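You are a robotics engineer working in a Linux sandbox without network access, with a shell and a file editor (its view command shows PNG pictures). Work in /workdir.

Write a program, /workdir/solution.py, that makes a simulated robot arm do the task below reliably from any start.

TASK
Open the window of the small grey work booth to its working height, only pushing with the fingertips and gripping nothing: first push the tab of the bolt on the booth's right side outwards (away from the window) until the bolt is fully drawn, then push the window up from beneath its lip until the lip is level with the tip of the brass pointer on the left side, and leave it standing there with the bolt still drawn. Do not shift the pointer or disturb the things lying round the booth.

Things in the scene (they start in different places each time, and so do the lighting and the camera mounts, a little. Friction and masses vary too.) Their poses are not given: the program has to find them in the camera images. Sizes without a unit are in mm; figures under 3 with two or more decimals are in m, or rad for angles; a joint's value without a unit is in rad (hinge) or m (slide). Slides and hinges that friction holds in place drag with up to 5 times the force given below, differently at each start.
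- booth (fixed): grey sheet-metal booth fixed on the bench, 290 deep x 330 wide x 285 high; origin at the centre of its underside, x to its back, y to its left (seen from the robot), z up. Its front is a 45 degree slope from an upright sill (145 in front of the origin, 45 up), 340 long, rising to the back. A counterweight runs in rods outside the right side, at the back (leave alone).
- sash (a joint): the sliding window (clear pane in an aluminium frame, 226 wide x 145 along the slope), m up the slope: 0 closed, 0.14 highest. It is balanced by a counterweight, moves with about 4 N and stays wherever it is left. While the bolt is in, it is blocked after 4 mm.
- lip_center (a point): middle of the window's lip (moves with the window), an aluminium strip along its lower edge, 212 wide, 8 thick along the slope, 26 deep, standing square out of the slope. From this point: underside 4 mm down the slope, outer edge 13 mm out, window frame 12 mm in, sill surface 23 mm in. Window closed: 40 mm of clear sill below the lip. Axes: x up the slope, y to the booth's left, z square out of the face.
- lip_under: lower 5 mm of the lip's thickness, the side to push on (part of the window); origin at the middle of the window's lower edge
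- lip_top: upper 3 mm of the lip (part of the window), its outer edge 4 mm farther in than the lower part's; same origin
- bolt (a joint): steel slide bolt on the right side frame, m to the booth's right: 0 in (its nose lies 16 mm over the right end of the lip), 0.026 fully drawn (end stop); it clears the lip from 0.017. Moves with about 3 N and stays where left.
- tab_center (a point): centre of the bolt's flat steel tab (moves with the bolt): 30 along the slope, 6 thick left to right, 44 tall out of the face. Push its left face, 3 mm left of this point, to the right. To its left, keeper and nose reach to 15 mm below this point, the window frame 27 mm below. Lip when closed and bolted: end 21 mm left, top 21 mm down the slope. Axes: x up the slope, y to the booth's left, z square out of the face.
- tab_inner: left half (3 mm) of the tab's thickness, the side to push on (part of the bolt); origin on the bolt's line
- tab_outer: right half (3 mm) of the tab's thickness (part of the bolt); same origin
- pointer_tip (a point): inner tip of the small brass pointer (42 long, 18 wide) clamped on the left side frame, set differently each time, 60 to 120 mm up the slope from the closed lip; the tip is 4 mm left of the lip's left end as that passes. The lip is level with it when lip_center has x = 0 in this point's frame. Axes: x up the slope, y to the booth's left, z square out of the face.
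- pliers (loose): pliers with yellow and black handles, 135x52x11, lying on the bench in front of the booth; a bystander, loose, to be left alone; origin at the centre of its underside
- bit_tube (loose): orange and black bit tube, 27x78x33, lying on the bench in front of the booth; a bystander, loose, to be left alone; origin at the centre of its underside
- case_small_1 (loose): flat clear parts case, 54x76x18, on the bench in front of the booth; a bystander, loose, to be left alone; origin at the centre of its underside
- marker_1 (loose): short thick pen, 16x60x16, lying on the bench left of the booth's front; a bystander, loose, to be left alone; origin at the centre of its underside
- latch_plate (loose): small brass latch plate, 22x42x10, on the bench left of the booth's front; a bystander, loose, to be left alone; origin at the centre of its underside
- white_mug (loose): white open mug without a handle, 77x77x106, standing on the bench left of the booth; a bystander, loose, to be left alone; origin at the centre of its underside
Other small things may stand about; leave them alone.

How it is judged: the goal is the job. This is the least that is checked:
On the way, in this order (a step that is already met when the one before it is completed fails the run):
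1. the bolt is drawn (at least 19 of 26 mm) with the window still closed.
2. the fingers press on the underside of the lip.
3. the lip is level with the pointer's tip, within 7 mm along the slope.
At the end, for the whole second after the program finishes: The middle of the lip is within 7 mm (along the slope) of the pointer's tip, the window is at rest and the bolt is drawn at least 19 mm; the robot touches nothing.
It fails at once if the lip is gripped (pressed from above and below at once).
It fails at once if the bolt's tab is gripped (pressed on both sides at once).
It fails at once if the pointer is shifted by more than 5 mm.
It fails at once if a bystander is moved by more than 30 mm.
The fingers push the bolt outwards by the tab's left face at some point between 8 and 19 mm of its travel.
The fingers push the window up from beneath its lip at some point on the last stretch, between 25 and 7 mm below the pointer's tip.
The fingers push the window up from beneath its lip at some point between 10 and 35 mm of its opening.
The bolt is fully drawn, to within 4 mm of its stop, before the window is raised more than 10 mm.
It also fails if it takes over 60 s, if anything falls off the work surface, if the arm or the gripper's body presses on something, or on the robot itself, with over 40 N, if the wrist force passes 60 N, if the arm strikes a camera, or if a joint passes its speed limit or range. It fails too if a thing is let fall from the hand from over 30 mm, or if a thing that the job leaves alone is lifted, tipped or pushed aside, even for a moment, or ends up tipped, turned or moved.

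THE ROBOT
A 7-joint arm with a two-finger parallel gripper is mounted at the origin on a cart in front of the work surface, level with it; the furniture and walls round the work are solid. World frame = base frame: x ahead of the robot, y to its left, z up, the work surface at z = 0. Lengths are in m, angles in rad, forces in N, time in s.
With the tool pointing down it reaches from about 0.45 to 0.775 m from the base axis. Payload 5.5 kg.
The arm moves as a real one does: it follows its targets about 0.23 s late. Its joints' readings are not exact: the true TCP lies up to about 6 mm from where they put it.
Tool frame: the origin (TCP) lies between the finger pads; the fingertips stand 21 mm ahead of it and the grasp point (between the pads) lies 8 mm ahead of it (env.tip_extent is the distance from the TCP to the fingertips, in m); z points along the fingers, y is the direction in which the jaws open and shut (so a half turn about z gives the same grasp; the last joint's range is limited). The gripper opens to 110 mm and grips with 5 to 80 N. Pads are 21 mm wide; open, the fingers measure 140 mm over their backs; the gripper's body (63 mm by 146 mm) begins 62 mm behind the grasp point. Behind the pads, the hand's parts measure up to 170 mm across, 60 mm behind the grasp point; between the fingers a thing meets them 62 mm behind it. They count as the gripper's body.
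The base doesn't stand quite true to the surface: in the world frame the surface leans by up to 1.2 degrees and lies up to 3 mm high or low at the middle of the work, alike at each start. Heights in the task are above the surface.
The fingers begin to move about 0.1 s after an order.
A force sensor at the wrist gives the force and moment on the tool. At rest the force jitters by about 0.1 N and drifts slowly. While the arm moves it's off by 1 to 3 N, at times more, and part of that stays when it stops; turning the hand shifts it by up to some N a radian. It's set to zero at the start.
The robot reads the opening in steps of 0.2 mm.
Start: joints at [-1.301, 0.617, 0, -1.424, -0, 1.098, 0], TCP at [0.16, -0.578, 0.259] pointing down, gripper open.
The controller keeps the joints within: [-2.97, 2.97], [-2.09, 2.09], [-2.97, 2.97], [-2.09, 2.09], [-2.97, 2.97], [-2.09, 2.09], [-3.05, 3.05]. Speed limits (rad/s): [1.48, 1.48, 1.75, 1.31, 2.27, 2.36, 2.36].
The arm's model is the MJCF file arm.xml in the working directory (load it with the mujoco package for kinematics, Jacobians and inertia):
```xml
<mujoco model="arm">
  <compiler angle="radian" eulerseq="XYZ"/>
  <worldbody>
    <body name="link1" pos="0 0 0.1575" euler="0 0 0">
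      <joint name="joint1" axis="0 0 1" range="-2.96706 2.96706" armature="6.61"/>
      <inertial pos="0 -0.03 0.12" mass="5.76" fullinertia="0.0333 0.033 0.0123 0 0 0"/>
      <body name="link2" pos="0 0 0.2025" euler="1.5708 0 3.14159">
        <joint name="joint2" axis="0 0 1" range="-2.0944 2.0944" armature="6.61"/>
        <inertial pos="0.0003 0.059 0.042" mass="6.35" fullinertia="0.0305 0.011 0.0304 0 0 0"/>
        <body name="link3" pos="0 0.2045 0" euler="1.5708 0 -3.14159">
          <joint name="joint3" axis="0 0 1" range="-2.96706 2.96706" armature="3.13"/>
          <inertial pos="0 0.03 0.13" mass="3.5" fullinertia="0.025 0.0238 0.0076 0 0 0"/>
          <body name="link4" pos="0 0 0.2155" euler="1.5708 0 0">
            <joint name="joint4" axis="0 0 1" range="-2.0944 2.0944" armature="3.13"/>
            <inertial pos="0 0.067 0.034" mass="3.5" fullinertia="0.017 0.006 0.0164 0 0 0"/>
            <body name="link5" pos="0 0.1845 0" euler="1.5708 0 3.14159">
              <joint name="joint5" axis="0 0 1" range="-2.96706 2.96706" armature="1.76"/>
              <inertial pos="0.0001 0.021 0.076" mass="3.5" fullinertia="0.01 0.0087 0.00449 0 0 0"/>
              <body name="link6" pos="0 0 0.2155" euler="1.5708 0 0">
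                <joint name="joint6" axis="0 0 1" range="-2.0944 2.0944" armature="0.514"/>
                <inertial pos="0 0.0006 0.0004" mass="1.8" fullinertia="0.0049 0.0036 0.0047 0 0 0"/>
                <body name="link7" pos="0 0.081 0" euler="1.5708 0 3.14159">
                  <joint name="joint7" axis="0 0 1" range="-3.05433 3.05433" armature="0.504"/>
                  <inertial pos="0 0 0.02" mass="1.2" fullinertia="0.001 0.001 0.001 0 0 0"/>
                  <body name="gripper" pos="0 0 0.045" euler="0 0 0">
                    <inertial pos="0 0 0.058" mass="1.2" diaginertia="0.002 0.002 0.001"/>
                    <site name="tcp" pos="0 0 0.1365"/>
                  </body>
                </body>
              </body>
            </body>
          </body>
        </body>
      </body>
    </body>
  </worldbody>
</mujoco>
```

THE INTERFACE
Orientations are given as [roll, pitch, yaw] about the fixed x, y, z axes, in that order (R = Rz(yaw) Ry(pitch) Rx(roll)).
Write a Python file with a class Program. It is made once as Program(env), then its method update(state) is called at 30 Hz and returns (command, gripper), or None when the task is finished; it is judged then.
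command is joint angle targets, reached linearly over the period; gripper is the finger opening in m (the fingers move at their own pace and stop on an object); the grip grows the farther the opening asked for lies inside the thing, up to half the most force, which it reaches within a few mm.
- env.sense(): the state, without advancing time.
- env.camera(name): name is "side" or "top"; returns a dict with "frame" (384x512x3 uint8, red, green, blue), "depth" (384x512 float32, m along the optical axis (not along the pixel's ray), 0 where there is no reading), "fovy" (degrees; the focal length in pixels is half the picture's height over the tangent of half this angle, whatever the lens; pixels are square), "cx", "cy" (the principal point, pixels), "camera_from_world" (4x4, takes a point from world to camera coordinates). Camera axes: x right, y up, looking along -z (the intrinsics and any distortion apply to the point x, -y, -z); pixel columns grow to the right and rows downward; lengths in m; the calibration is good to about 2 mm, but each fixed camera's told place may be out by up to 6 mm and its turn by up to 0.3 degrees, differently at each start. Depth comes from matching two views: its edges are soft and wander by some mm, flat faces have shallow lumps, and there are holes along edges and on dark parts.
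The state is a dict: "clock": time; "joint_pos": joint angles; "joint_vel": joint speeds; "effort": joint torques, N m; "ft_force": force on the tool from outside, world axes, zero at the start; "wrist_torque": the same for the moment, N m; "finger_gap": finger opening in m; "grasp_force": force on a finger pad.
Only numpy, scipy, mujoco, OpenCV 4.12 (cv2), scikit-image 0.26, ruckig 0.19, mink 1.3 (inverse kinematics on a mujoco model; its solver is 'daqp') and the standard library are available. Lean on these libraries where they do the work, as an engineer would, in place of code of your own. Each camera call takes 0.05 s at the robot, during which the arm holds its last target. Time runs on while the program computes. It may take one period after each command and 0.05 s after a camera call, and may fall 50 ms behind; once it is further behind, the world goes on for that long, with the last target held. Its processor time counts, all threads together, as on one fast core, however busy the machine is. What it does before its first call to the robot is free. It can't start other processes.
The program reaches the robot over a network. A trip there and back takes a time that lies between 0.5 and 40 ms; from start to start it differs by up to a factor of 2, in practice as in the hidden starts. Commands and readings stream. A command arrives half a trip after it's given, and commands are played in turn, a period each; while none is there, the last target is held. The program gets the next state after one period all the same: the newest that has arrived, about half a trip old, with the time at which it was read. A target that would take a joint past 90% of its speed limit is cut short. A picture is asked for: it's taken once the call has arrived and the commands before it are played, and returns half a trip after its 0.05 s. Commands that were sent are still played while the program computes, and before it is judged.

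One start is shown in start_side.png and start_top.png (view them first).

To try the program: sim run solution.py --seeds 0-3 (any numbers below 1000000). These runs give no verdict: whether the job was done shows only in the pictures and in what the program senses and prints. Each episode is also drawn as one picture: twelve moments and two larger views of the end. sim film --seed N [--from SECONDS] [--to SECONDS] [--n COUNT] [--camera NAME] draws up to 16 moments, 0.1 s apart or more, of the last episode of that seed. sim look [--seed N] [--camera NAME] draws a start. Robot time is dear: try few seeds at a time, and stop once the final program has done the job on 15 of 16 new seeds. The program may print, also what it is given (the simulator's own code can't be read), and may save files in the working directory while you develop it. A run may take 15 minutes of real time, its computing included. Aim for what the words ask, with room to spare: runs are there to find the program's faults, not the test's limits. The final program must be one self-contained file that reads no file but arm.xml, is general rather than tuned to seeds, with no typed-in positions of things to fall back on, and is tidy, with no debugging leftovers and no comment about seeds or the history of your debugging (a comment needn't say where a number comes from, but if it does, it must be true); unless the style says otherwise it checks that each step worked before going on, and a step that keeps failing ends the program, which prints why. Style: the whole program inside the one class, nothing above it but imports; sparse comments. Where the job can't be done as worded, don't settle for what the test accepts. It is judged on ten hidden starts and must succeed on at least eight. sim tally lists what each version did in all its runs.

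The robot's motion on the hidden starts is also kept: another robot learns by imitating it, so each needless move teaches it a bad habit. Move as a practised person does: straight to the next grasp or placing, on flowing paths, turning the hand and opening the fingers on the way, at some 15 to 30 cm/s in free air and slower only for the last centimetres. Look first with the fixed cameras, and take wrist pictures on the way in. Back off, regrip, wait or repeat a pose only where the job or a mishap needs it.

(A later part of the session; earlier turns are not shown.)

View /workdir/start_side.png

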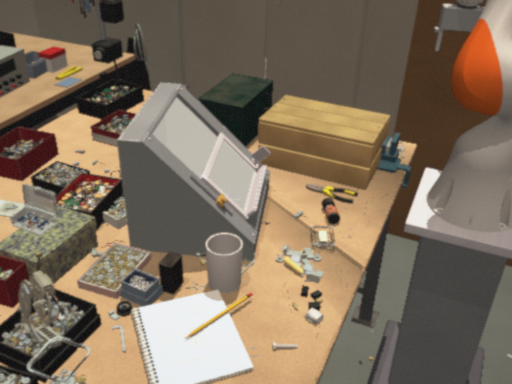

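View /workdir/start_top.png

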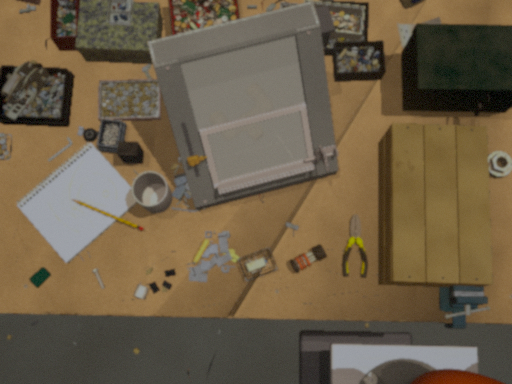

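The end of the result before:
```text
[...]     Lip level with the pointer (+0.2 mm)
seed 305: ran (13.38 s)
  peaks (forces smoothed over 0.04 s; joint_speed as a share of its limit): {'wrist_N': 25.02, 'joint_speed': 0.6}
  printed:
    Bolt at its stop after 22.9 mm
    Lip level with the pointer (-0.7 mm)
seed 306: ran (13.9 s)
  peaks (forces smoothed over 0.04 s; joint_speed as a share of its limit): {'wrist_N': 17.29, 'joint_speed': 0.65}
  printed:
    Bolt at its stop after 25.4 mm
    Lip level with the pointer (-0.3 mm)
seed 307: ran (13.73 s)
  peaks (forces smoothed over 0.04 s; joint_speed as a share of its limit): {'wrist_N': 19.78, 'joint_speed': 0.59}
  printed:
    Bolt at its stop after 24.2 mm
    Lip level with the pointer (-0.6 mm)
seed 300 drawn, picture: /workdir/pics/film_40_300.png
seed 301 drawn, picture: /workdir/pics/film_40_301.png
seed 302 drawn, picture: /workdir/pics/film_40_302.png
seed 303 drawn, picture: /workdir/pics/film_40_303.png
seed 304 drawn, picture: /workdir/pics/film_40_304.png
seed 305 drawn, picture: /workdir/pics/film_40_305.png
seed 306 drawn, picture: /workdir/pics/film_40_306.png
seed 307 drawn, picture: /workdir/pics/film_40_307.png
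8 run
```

```bash
cd /workdir; sim run solution.py --seeds 308-315 | tee f2.txt | grep -v drawn; python - <<'E'
import cv2,numpy as np,re
F=re.findall(r'picture: (\S+)',open('f1.txt').read()+open('f2.txt').read())
I=[cv2.imread(f) for f in F]
T=[np.hstack([i[685:1045,130:450],i[720:1080,730:980]]) for i in I]
for k in(0,1): cv2.imwrite(f'pics/end{k}.png',cv2.resize(np.vstack([np.hstack(T[8*k+j:8*k+j+2]) for j in range(0,8,2)]),None,fx=1.35,fy=1.35))
E
cat solution.py; sim tally
```

View /workdir/pics/end0.png

View /workdir/pics/end1.png

```text
seed 308: ran (13.74 s)
  peaks (forces smoothed over 0.04 s; joint_speed as a share of its limit): {'wrist_N': 17.51, 'joint_speed': 0.59}
  printed:
    Bolt at its stop after 26.1 mm
    Lip level with the pointer (-0.4 mm)
seed 309: ran (12.33 s)
  peaks (forces smoothed over 0.04 s; joint_speed as a share of its limit): {'wrist_N': 22.18, 'joint_speed': 0.48}
  printed:
    Bolt at its stop after 24.3 mm
    Lip level with the pointer (-0.2 mm)
seed 310: ran (13.69 s)
  peaks (forces smoothed over 0.04 s; joint_speed as a share of its limit): {'wrist_N': 15.66, 'joint_speed': 0.64}
  printed:
    Bolt at its stop after 24.7 mm
    Lip level with the pointer (-0.7 mm)
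seed 311: ran (13.23 s)
  peaks (forces smoothed over 0.04 s; joint_speed as a share of its limit): {'wrist_N': 19.57, 'joint_speed': 0.56}
  printed:
    Bolt at its stop after 26.0 mm
    Lip level with the pointer (-0.3 mm)
seed 312: ran (13.13 s)
  peaks (forces smoothed over 0.04 s; joint_speed as a share of its limit): {'wrist_N': 13.81, 'joint_speed': 0.57}
  printed:
    Bolt at its stop after 25.9 mm
    Lip level with the pointer (+0.2 mm)
seed 313: ran (13.64 s)
  peaks (forces smoothed over 0.04 s; joint_speed as a share of its limit): {'wrist_N': 15.38, 'joint_speed': 0.73}
  printed:
    Bolt at its stop after 25.0 mm
    Lip level with the pointer (+0.8 mm)
seed 314: ran (13.29 s)
  peaks (forces smoothed over 0.04 s; joint_speed as a share of its limit): {'wrist_N': 16.92, 'joint_speed': 0.57}
  printed:
    Bolt at its stop after 26.3 mm
    Lip level with the pointer (+0.1 mm)
seed 315: ran (12.95 s)
  peaks (forces smoothed over 0.04 s; joint_speed as a share of its limit): {'wrist_N': 29.43, 'joint_speed': 0.44}
  printed:
    Bolt at its stop after 23.1 mm
    Lip level with the pointer (+0.1 mm)
8 run
import cv2
import mink
import mujoco
import numpy as np
from ruckig import InputParameter, OutputParameter, Ruckig
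from scipy import ndimage
from scipy.optimize import least_squares
from scipy.spatial.transform import Rotation, Slerp


class Program:
    """Draws the booth's bolt and raises its window to the pointer, with shut fingers."""

    DT = 1 / 30

    # Face frame: origin mid-way along the slope's foot, x up the slope, y left, z out of the face.
    FACE_ORIGIN = np.array([-0.145, 0.0, 0.045])
    FACE_AXES = Rotation.from_euler("y", -np.pi / 4).as_matrix()
    LIP_UNDER, LIP_MIDDLE, LIP_EDGE = 0.040, 0.044, 0.0325
    TAB_X, TAB_LEFT, BOLT_TRAVEL = 0.069, -0.124, 0.026
    SASH_TOP, SASH_Z, POINTER_Z = 0.188, 0.008, 0.009
    UP, LEFT, OUT = np.eye(3)

    HALF_PAD, HALF_FINGERS = 0.0105, 0.008
    STANDOFF = 0.014
    FREE_SPEED, TOUCH_SPEED, ACCEL = 0.29, 0.028, 0.5
    TOUCH_FORCE, STOP_FORCE, MAX_FORCE = 1.5, 5.0, 42.0
    STIFFNESS = 9000.0  # N/m at the fingertips
    MIN_WRIST_REACH, SHOULDER = 0.44, np.array([0.0, 0.0, 0.36])
    ELBOW_SWIVEL = 0.5  # keeps the wrist clear of its singularity

    class Failure(Exception):
        pass

    def __init__(self, env):
        self.env = env
        model = mujoco.MjModel.from_xml_path("arm.xml")
        self.arm = mink.Configuration(model)
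        self.measured = mink.Configuration(model)
        self.hand = mink.FrameTask("tcp", "site", position_cost=1.0, orientation_cost=0.2)
        self.posture = mink.PostureTask(model, cost=[0, 0, 0.1, 0, 0, 0, 0])
        self.limits = [mink.ConfigurationLimit(model, min_distance_from_limits=0.03)]
        self.state = env.sense()
        self.arm.update(self.state["joint_pos"])
        self.posture.set_target_from_configuration(self.arm)
        self.steps = self.job()

    def update(self, state):
        self.state = state
        command = next(self.steps, None)
        return None if command is None else (command, 0.0)

    # ---- The job ----

    def job(self):
        try:
            self.locate_booth()
            pointer = self.locate_pointer()
            self.tip, self.turn = self.sensed_tip()
            yield from self.reach_tab()
            yield from self.draw_bolt()
            yield from self.reach_lip()
            yield from self.raise_window(pointer)
        except self.Failure as why:
            print("Stopped:", why)
            yield self.state["joint_pos"]

    def reach_tab(self):
        """Swings round the base at the starting height and drops in to the left of the tab."""
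        start = np.array([self.TAB_X, self.TAB_LEFT + self.HALF_FINGERS + self.STANDOFF, 0.038])
        turn = self.squarest_hand(start - 0.05 * self.LEFT, lean=0.0)
        corner = start + 0.010 * self.LEFT
        here, above = self.to_world(self.tip), self.to_world(corner)
        above[2] = here[2]
        outward = here[:2] / np.linalg.norm(here[:2]) + above[:2] / np.linalg.norm(above[:2])
        swing = np.append(outward / (outward @ outward) * 2 * np.linalg.norm(above[:2]), here[2])
        yield from self.glide([self.to_face(swing), self.to_face(above), corner, start],
                              [0.3, 0.09, 0.010], turn, self.TOUCH_SPEED)

    def draw_bolt(self):
        touch = yield from self.find_contact(-self.LEFT, "the bolt's tab")
        target, drag = touch + self.BOLT_TRAVEL + 0.001, []
        while True:
            at, force = self.feel()
            drag.append(force)
            if at - touch > self.BOLT_TRAVEL - 0.006 and force > np.median(drag) + self.STOP_FORCE:
                print(f"Bolt at its stop after {1000 * (at - touch):.1f} mm")
                return
            if at - touch > self.BOLT_TRAVEL + 0.02 or len(drag) * self.DT > 8:
                raise self.Failure("the bolt's end stop was not felt")
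            if self.sensed_speed < 0.008 and at - touch > self.BOLT_TRAVEL / 2:
                target += 0.008 * self.DT
            yield self.advance(target, 0.04)

    def reach_lip(self):
        """Leaves the tab, passes over the lip and drops in beneath it."""
        start = np.array([self.LIP_UNDER - self.HALF_PAD - self.STANDOFF, 0.030, 0.015])
        turn = self.squarest_hand(start + [-0.012, -0.010, 0.040], lean=0.13)
        axis = turn.as_matrix()[:, 2]
        start[0] -= (self.LIP_EDGE - start[2]) * axis[0] / axis[2]
        corner = start - 0.010 * self.UP
        off = self.tip + 0.015 * self.LEFT
        over = self.LIP_EDGE + 0.032
        yield from self.glide([off, [off[0], off[1] + 0.03, over], [*corner[:2], over], corner, start],
                              [0.012, 0.025, 0.035, 0.010], turn, self.TOUCH_SPEED)

    def raise_window(self, pointer):
        goal = yield from self.find_contact(self.UP, "the lip")
        short = pointer - self.LIP_MIDDLE
        for _ in range(3):
            goal += short
            yield from self.push_to(goal)
            self.views["side"] = self.look("side")
            readings = pointer - self.locate_lip()
            # The hand's shadow can spoil either reading: one may confirm the stroke, it takes both to extend it.
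            short = min(readings, key=abs)
            if np.ptp(readings) > 0.004 or not 0.003 < short < 0.025:
                break
        off = self.tip - 0.012 * self.UP
        yield from self.glide([off, off + 0.06 * self.OUT], [0.010], self.turn, 0.0)
        if abs(short) > 0.005:
            raise self.Failure(f"the lip appears {-1000 * short:+.1f} mm from the pointer")
        print(f"Lip level with the pointer ({-1000 * short:+.1f} mm)")

    # ---- Motion ----

    def to_world(self, point):
        return self.face_turn.apply(point) + self.face_place

    def to_face(self, point):
        return self.face_turn.inv().apply(point - self.face_place)

    def sensed_tip(self):
        self.measured.update(self.state["joint_pos"])
        pose = self.measured.get_transform_frame_to_world("tcp", "site").as_matrix()
        tip = pose[:3, 3] + self.env.tip_extent * pose[:3, 2]
        return self.to_face(tip), self.face_turn.inv() * Rotation.from_matrix(pose[:3, :3])

    def aim(self, tip, turn):
        if np.linalg.norm(self.state["ft_force"]) > self.MAX_FORCE:
            raise self.Failure("the hand is blocked")
        self.tip, self.turn = tip, turn
        axes = (self.face_turn * turn).as_matrix()
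        tcp = self.to_world(tip) - self.env.tip_extent * axes[:, 2]
        self.hand.set_target(mink.SE3.from_rotation_and_translation(mink.SO3.from_matrix(axes), tcp))
        for _ in range(2):
            speed = mink.solve_ik(self.arm, [self.hand, self.posture], self.DT, "daqp",
                                  damping=1e-4, limits=self.limits)
            self.arm.integrate_inplace(speed, self.DT)
        return self.arm.q

    def squarest_hand(self, tip, lean):
        """The hand as square to the face as the elbow's range allows, leaning `lean` to the left."""
        length = self.env.tip_extent + np.linalg.norm(
            self.arm.data.site("tcp").xpos - self.arm.data.body("link6").xpos)
        for pitch in np.radians(np.arange(8, 46)):
            turn = Rotation.from_euler("yxy", [np.pi, -lean, pitch])
            wrist = self.to_world(tip - turn.apply([0, 0, length]))
            if np.linalg.norm(wrist - self.SHOULDER) > self.MIN_WRIST_REACH:
                return turn
        raise self.Failure("the booth stands too close to the robot")

    def glide(self, points, radii, turn, end_speed):
        """Moves the fingertips along a polyline with rounded corners, turning the hand on the way."""
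        points = np.array([self.tip, *points])
        u = np.linspace(0, 1, 200)[:, None]
        parts = [points[:1]]
        legs = np.diff(points, axis=0)
        legs /= np.maximum(np.linalg.norm(legs, axis=1), np.convolve(radii, [1, 1]))[:, None]
        for corner, before, after, radius in zip(points[1:], legs, legs[1:], radii):
            parts.append(corner + radius * (u ** 2 * after - (1 - u) ** 2 * before))
        line = np.vstack(parts + [points[-1:]])
        along = np.append(0, np.cumsum(np.linalg.norm(np.diff(line, axis=0), axis=1)))

        def place(s):
            return np.stack([np.interp(s, along, column) for column in line.T], -1)

        s, ds = np.linspace(0, along[-1], int(along[-1] / 0.001) + 3, retstep=True)
        bend = np.linalg.norm(np.gradient(np.gradient(place(s), ds, axis=0), ds, axis=0), axis=1)
        squared = np.minimum(self.FREE_SPEED ** 2, self.ACCEL / (bend + 1e-9))
        squared[0], squared[-1] = 0.0, end_speed ** 2
        ramp = 2 * self.ACCEL * s
        squared = np.minimum.accumulate(squared - ramp) + ramp
        squared = np.minimum.accumulate((squared + ramp)[::-1])[::-1] - ramp
        speed = np.sqrt(squared.clip(0))
        times = np.append(0, np.cumsum(2 * ds / (speed[1:] + speed[:-1])))
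        ticks = np.linspace(0, times[-1], round(times[-1] / self.DT) + 1)[1:]
        done = np.interp(ticks, times, s)
        share = np.clip(done / (s[-1] - 0.01), 0, 1)
        share = share ** 2 * (3 - 2 * share)
        turns = Slerp([0, 1], Rotation.concatenate([self.turn, turn]))(share)
        swivels = np.interp(share, [0, 1], [self.arm.q[2], self.ELBOW_SWIVEL])
        for tip, hand, swivel in zip(place(done), turns, swivels):
            self.posture.set_target(np.array([0, 0, swivel, 0, 0, 0, 0]))
            yield self.aim(tip, hand)

    # ---- Pushing: straight strokes, measured from where they begin ----

    def begin_stroke(self, direction):
        self.origin, self.direction = self.tip, direction
        self.ruckig, self.stroke, self.tick = Ruckig(1, self.DT), InputParameter(1), OutputParameter(1)
        self.stroke.current_position, self.stroke.current_velocity = [0.0], [self.TOUCH_SPEED]
        self.stroke.max_acceleration, self.stroke.max_jerk = [0.25], [2.5]
        self.free_force = self.sensed_force()
        self.sensed_at = self.sensed_speed = 0.0

    def sensed_force(self):
        return self.face_turn.inv().apply(self.state["ft_force"])

    def feel(self):
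        """How far the fingertips have come along the stroke, and the force against them."""
        at = (self.sensed_tip()[0] - self.origin) @ self.direction
        self.sensed_speed += 0.5 * ((at - self.sensed_at) / self.DT - self.sensed_speed)
        self.sensed_at = at
        return at, (self.free_force - self.sensed_force()) @ self.direction

    def advance(self, target, speed):
        """One period of the stroke, giving way to any load square to the face."""
        load = (self.sensed_force() - self.free_force) @ self.OUT
        self.origin = self.origin + 1e-4 * self.DT * (load - np.clip(load, -2, 2)) * self.OUT
        self.stroke.target_position, self.stroke.max_velocity = [target], [speed]
        self.ruckig.update(self.stroke, self.tick)
        self.tick.pass_to_input(self.stroke)
        return self.aim(self.origin + self.tick.new_position[0] * self.direction, self.turn)

    def find_contact(self, direction, what):
        """Creeps on until the force steps up; after a miss, tries once more closer to the face."""
        reach = self.STANDOFF + 0.022
        for retry in (False, True):
            if retry:
                start = self.origin - 0.007 * self.OUT
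                yield from self.glide([self.origin, start - 0.008 * direction, start],
                                      [0.005, 0.005], self.turn, self.TOUCH_SPEED)
            self.begin_stroke(direction)
            forces, pressed = [], []
            while self.sensed_at < reach:
                at, force = self.feel()
                if force > self.TOUCH_FORCE and at > 0:
                    pressed.append(at)
                    if len(pressed) == 3:
                        return pressed[0]
                else:
                    pressed = []
                    forces.append(self.sensed_force())
                    self.free_force = np.median(forces[-9:], axis=0)
                yield self.advance(reach + 0.005, self.TOUCH_SPEED)
        raise self.Failure(f"the fingers did not meet {what}")

    def push_to(self, goal):
        """Pushes on until the fingertips rest at `goal`, allowing for the arm's give."""
        drag = []
        while len(drag) * self.DT < 0.6 or self.sensed_speed > 0.008:
            drag.append(self.feel()[1])
            yield self.advance(goal + np.median(drag[:15]) / self.STIFFNESS, 0.09)

    # ---- Vision ----

    def look(self, name):
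        view = dict(self.env.camera(name))
        view["frame"] = view["frame"].astype(np.float32)
        view["focal"] = view["frame"].shape[0] / 2 / np.tan(np.radians(view["fovy"]) / 2)
        return view

    @staticmethod
    def project(view, camera_from_face, points):
        p = points @ camera_from_face[:3, :3].T + camera_from_face[:3, 3]
        return [view["cx"], view["cy"]] + view["focal"] * p[..., :2] / p[..., 2:] * [-1, 1]

    @staticmethod
    def sample(view, pixels):
        return cv2.remap(view["frame"], pixels.astype(np.float32), None, cv2.INTER_CUBIC,
                         borderMode=cv2.BORDER_REPLICATE)

    def rectify(self, name, xs, ys, z):
        """The camera's latest picture laid onto a grid parallel to the face."""
        grid = np.stack(np.broadcast_arrays(xs[:, None], ys, z), -1)
        view = self.views[name]
        return self.sample(view, self.project(view, self.mounts[name], grid))

    def find_slope(self, view):
        """Rough x, y and yaw of the booth, from the largest 45 degree surface in the depth picture."""
        depth = view["depth"][::2, ::2]
        valid = depth > 0
        v, u = 2 * np.indices(depth.shape)
        rays = np.dstack([u - view["cx"], view["cy"] - v, np.full(u.shape, -view["focal"])]) / view["focal"]
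        pose = view["camera_from_world"]
        cloud = (rays * depth[..., None] - pose[:3, 3]) @ pose[:3, :3]
        weight = cv2.GaussianBlur(valid.astype(float), (0, 0), 1.5)[..., None]
        smooth = cv2.GaussianBlur(cloud * valid[..., None], (0, 0), 1.5) / (weight + 1e-9)
        normal = np.cross(*np.gradient(smooth, axis=(0, 1)))
        normal /= np.linalg.norm(normal, axis=2, keepdims=True) + 1e-12
        sloped = (abs(normal[..., 2] - np.sqrt(0.5)) < 0.15) & (normal[..., 0] < 0)
        sloped &= (cloud[..., 2] > 0.04) & (cloud[..., 2] < 0.3)
        labels, count = ndimage.label(ndimage.binary_opening(ndimage.binary_closing(sloped), iterations=2))
        sizes = np.bincount(labels.ravel())[1:]
        if count == 0 or sizes.max() < 1500:
            raise self.Failure("the booth's sloping front is not in view")
        points = cloud[(labels == 1 + sizes.argmax()) & valid]
        uphill = np.linalg.lstsq(np.c_[points[:, :2], np.ones(len(points))], points[:, 2], rcond=None)[0]
        yaw = np.arctan2(uphill[1], uphill[0])
        axes = Rotation.from_euler("z", yaw).as_matrix()
        local = points @ axes
        back = np.median(local[:, 0] - local[:, 2]) + self.FACE_ORIGIN[2] - self.FACE_ORIGIN[0]
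        left = np.percentile(local[:, 1], [1, 99]).mean()
        return axes @ [back, left, 0], yaw

    def booth_edges(self):
        """End points, in the face frame, of the edges that each camera sees clearly."""
        def upright(*ends):
            return (np.array(ends) - 1000 * self.FACE_ORIGIN) @ self.FACE_AXES

        shared = [[(0, 165, 0), (340, 165, 0)], [(100, -165, 0), (300, -165, 0)],    # sides of the slope
                  [(328, 114, 0), (328, -90, 0)], [(195, 114, 0), (328, 114, 0)],    # opening
                  [(40, 106, 32.5), (40, -106, 32.5)],                               # lip
                  upright((145, 165, 285), (145, -165, 285))]                        # back of the roof
        right_of_opening = [[(195, -115, 0), (328, -115, 0)]]
        left_wall = [upright((145, 165, 0), (145, 165, 285)), upright((145, 165, 0), (-60, 165, 0))]
        return {"top": np.array(shared + right_of_opening) / 1000, "side": np.array(shared + left_wall) / 1000}

    def match_edges(self, view, mount, edges, reach):
        """Model points, edge normals in the picture, and where along those the real edges lie."""
        offsets = np.arange(-reach, reach + 0.01, 0.125)
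        found = []
        for a, b in edges:
            pieces = round(np.linalg.norm(b - a) / 0.05)
            points = a + np.linspace(0.06, 0.94, 10 * pieces)[:, None] * (b - a)
            pixels = self.project(view, mount, points)
            du, dv = pixels[-1] - pixels[0]
            normal = np.array([-dv, du]) / np.hypot(du, dv)
            strips = self.sample(view, pixels[:, None] + offsets[:, None] * normal)
            strips = strips.reshape(pieces, 10, -1, 3).mean(1)
            contrast = np.linalg.norm(ndimage.gaussian_filter1d(strips, 4, axis=1, order=1), axis=2)
            middles = points.reshape(pieces, 10, 3).mean(1)
            seen = self.project(view, mount, middles) @ normal + offsets[contrast.argmax(1)]
            found.append((middles, np.tile(normal, (pieces, 1)), seen))
        return [np.concatenate(column) for column in zip(*found)]

    def locate_booth(self):
        """Fits the booth's pose and both cameras' mounting errors to the booth's edges."""
        edges = self.booth_edges()
        self.views = {name: self.look(name) for name in edges}
        place, yaw = self.find_slope(self.views["top"])
        prior = np.r_[place, yaw, np.zeros(14)]
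        spread = np.r_[1, 1, 0.002, 1, 0.01, 0.01, np.tile([0.003] * 3 + [0.0026] * 3, 2)]

        def transform(axes, shift):
            return np.vstack([np.c_[axes, shift], [0, 0, 0, 1]])

        def unpack(x):
            booth = Rotation.from_euler("zyx", x[3:6]).as_matrix()
            face = transform(booth @ self.FACE_AXES, booth @ self.FACE_ORIGIN + x[:3])
            return face, {name: transform(cv2.Rodrigues(error[3:])[0], error[:3])
                          @ self.views[name]["camera_from_world"] @ face
                          for name, error in zip(edges, x[6:].reshape(2, 6))}

        def misfit(x, matches):
            mounts = unpack(x)[1]
            return np.concatenate([(self.project(self.views[name], mounts[name], points) * normals).sum(1) - seen
                                   for name, (points, normals, seen) in matches.items()])

        def cost(x, matches, scale):
            r = misfit(x, matches) / scale
            return np.r_[2 * scale * np.sign(r) * np.sqrt(np.log1p(r ** 2)), (x - prior) / spread]

        x = prior
        for reach in (10, 6, 3):
            mounts = unpack(x)[1]
            matches = {name: self.match_edges(self.views[name], mounts[name], edges[name], reach) for name in edges}
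            x = least_squares(cost, x, args=(matches, reach / 6), x_scale=0.01, ftol=1e-3, max_nfev=15).x
        if np.mean(abs(misfit(x, matches)) < 1) < 0.6:
            raise self.Failure("the booth's edges do not match the pictures")
        face, self.mounts = unpack(x)
        self.face_turn, self.face_place = Rotation.from_matrix(face[:3, :3]), face[:3, 3]

    def locate_pointer(self):
        """The brass pointer's place along the slope."""
        xs, ys = self.LIP_MIDDLE + np.arange(0.035, 0.145, 0.001), np.arange(0.100, 0.157, 0.001)
        found = []
        for name in self.views:
            patch = self.rectify(name, xs, ys, self.POINTER_Z)
            brass = patch[..., 0] - patch[..., 2]
            brass -= np.median(brass)
            if brass.max() > 30:
                found.append(np.average(xs, weights=np.clip(brass / brass.max() - 0.3, 0, 0.3).sum(1)))
        if not found or np.ptp(found) > 0.006:
            raise self.Failure("the pointer cannot be made out")
        return np.mean(found)

    def locate_lip(self):
        """Two readings of the lip's place along the slope: from its own edge and from the window's top."""
        openings = np.arange(-0.008, 0.135, 0.00025)
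        lip = self.rectify("side", self.LIP_UNDER + openings, np.arange(0.078, 0.100, 0.002), self.LIP_EDGE)
        top = self.rectify("side", self.SASH_TOP + openings, np.arange(-0.108, -0.092, 0.002), self.SASH_Z)
        # The running minimum hides bright things inside the booth.
        brightening = [np.minimum.accumulate(lip.mean((1, 2))[::-1])[::-1], -top.mean((1, 2))]
        return self.LIP_MIDDLE + openings[ndimage.gaussian_filter1d(brightening, 6, order=1).argmax(1)]
version 1, grab.py: 6 runs, on seeds 0-5; peak wrist force 0 N, highest fall 0 mm, largest shift of a thing to be left alone 0 mm
version 2, dbg.py: 1 runs, on seeds 0; peak wrist force 23 N, highest fall 0 mm, largest shift of a thing to be left alone 0 mm
version 3, dbg.py: 4 runs, on seeds 1-4; peak wrist force 1 N, highest fall 0 mm, largest shift of a thing to be left alone 0 mm
version 4, dbg.py: 4 runs, on seeds 1-4; peak wrist force 25 N, highest fall 0 mm, largest shift of a thing to be left alone 0 mm
version 5, solution.py: 6 runs, on seeds 100-105; peak wrist force 26 N, highest fall 0 mm, largest shift of a thing to be left alone 0 mm
version 6, dbg.py: 2 runs, on seeds 103-104; peak wrist force 26 N, highest fall 0 mm, largest shift of a thing to be left alone 0 mm
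version 7, solution.py: 6 runs, on seeds 103,200-204; peak wrist force 30 N, highest fall 0 mm, largest shift of a thing to be left alone 0 mm
version 8, dbg.py: 3 runs, on seeds 201,203-204; peak wrist force 30 N, highest fall 0 mm, largest shift of a thing to be left alone 0 mm
version 9, solution.py as it stands: 16 runs, on seeds 300-315; peak wrist force 31 N, highest fall 0 mm, largest shift of a thing to be left alone 0 mm
```

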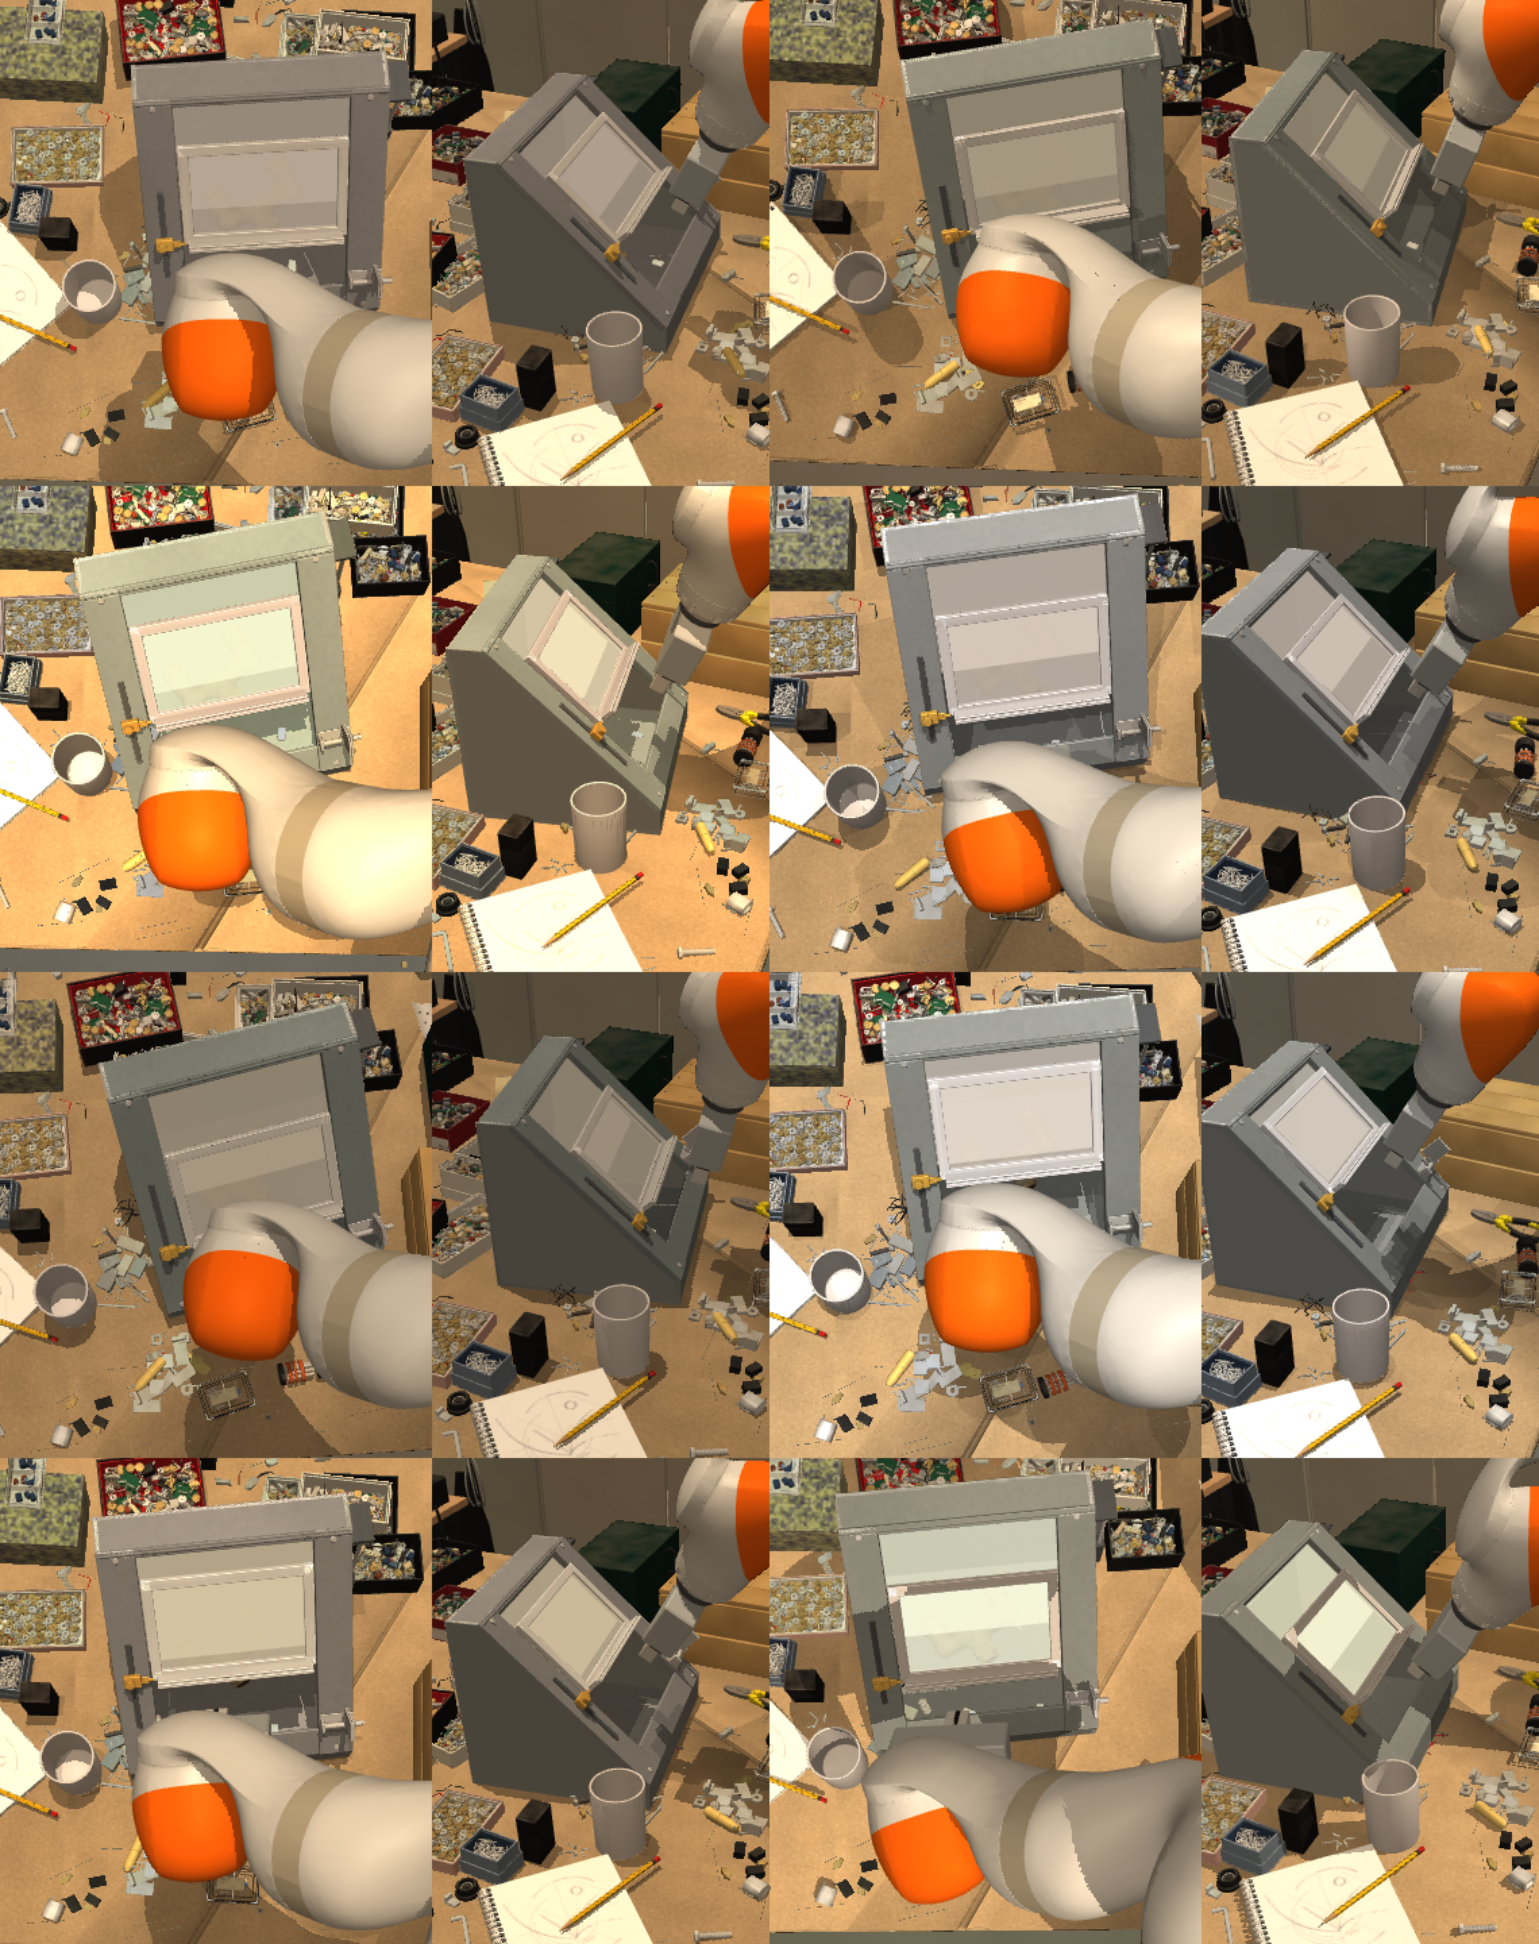

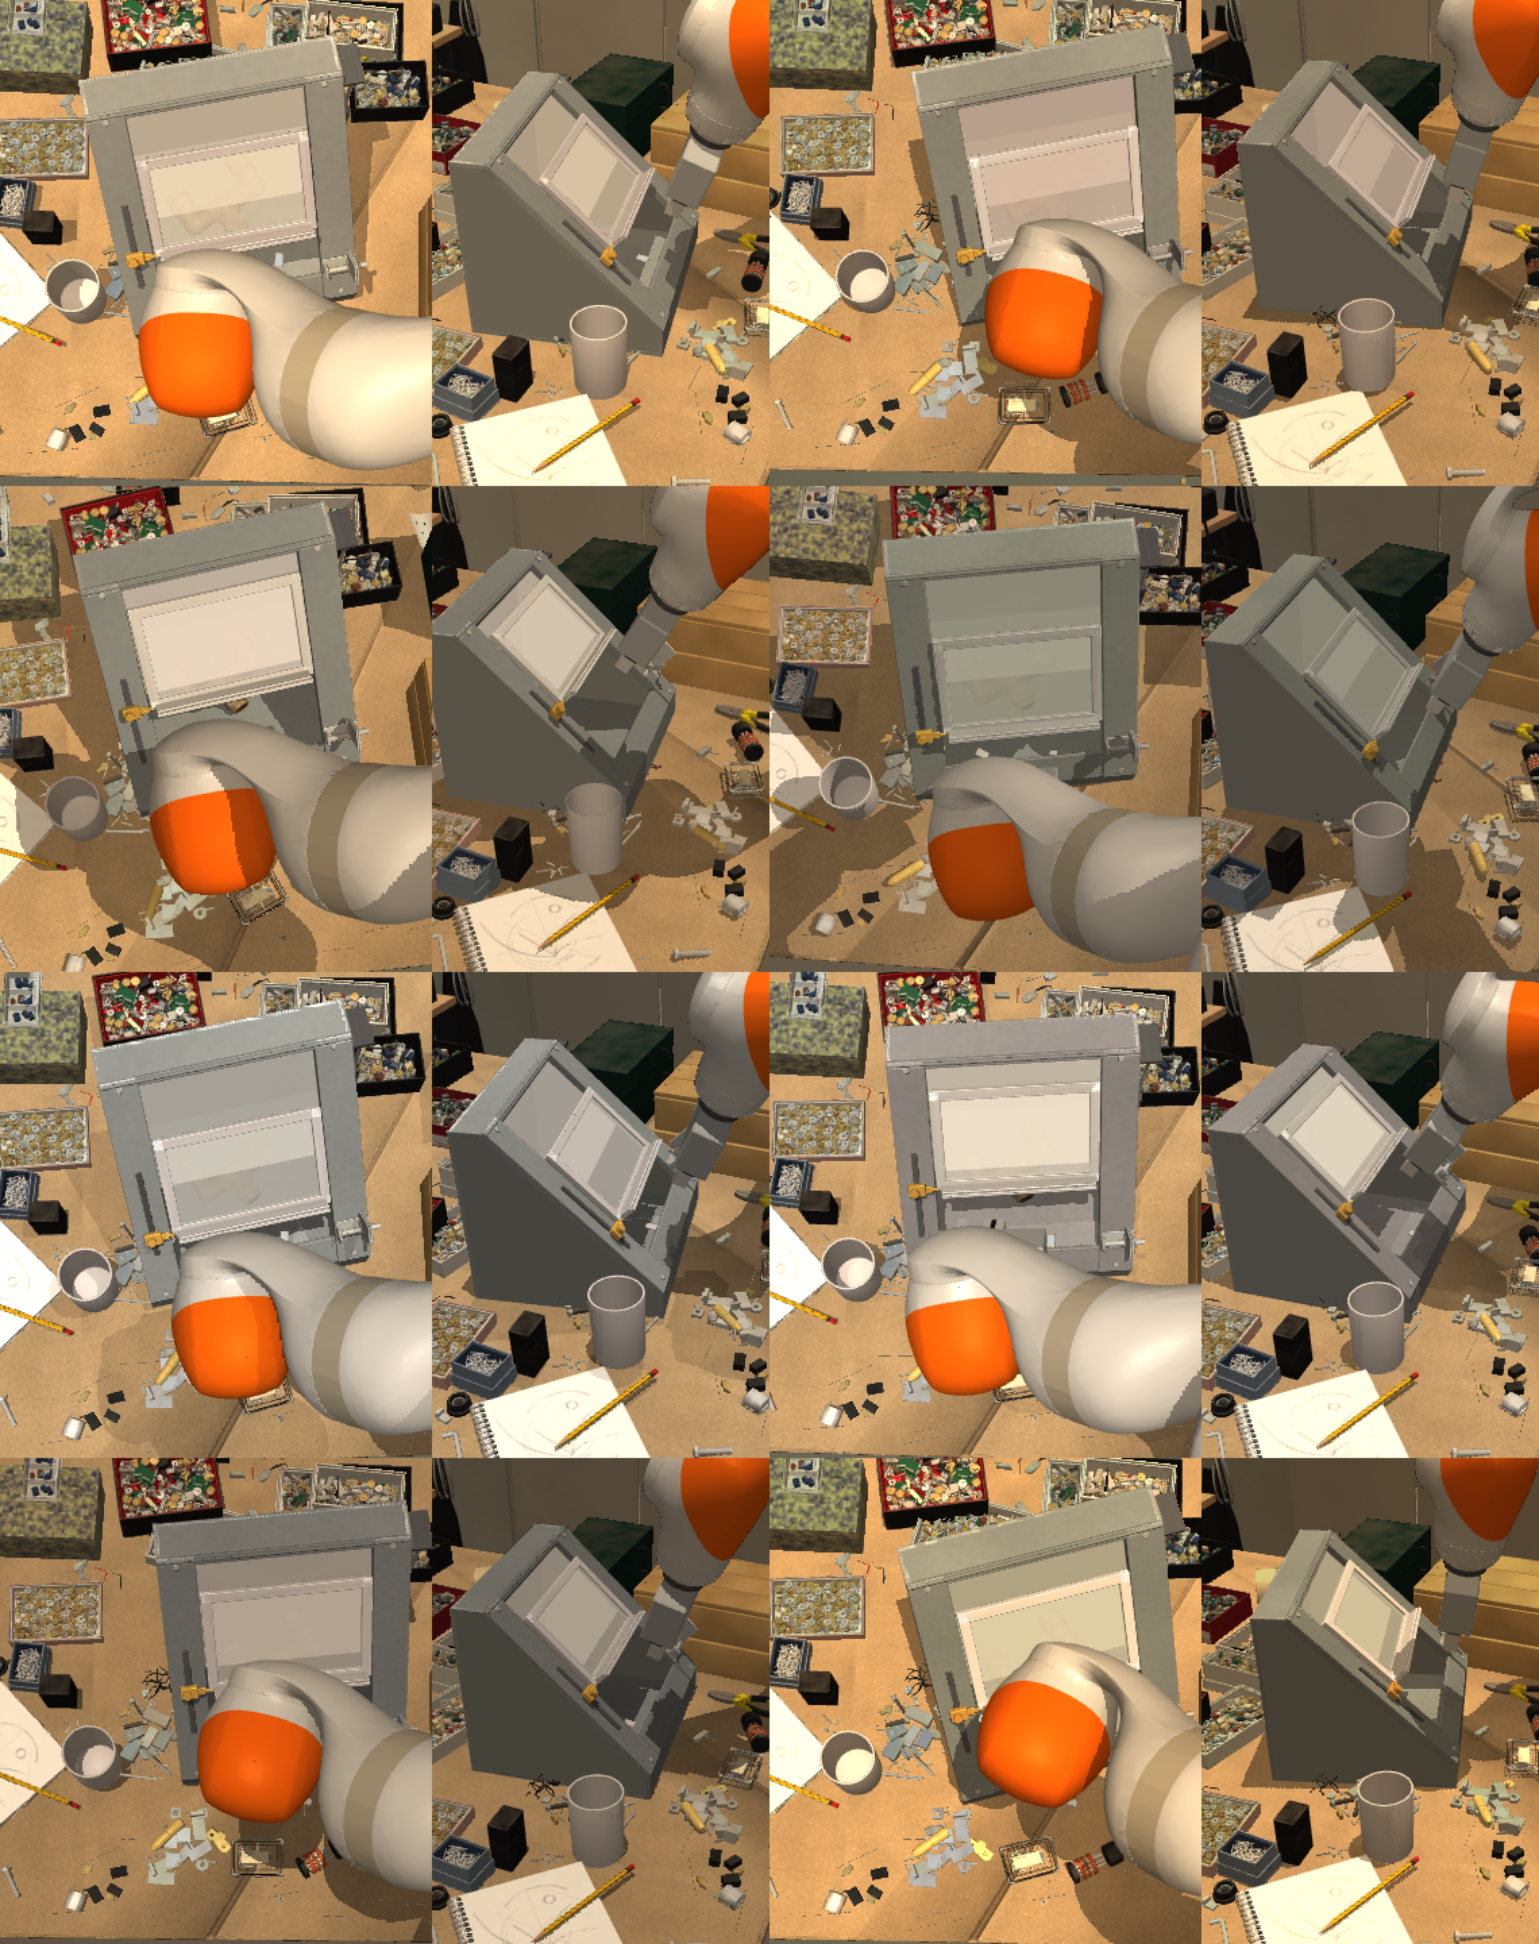

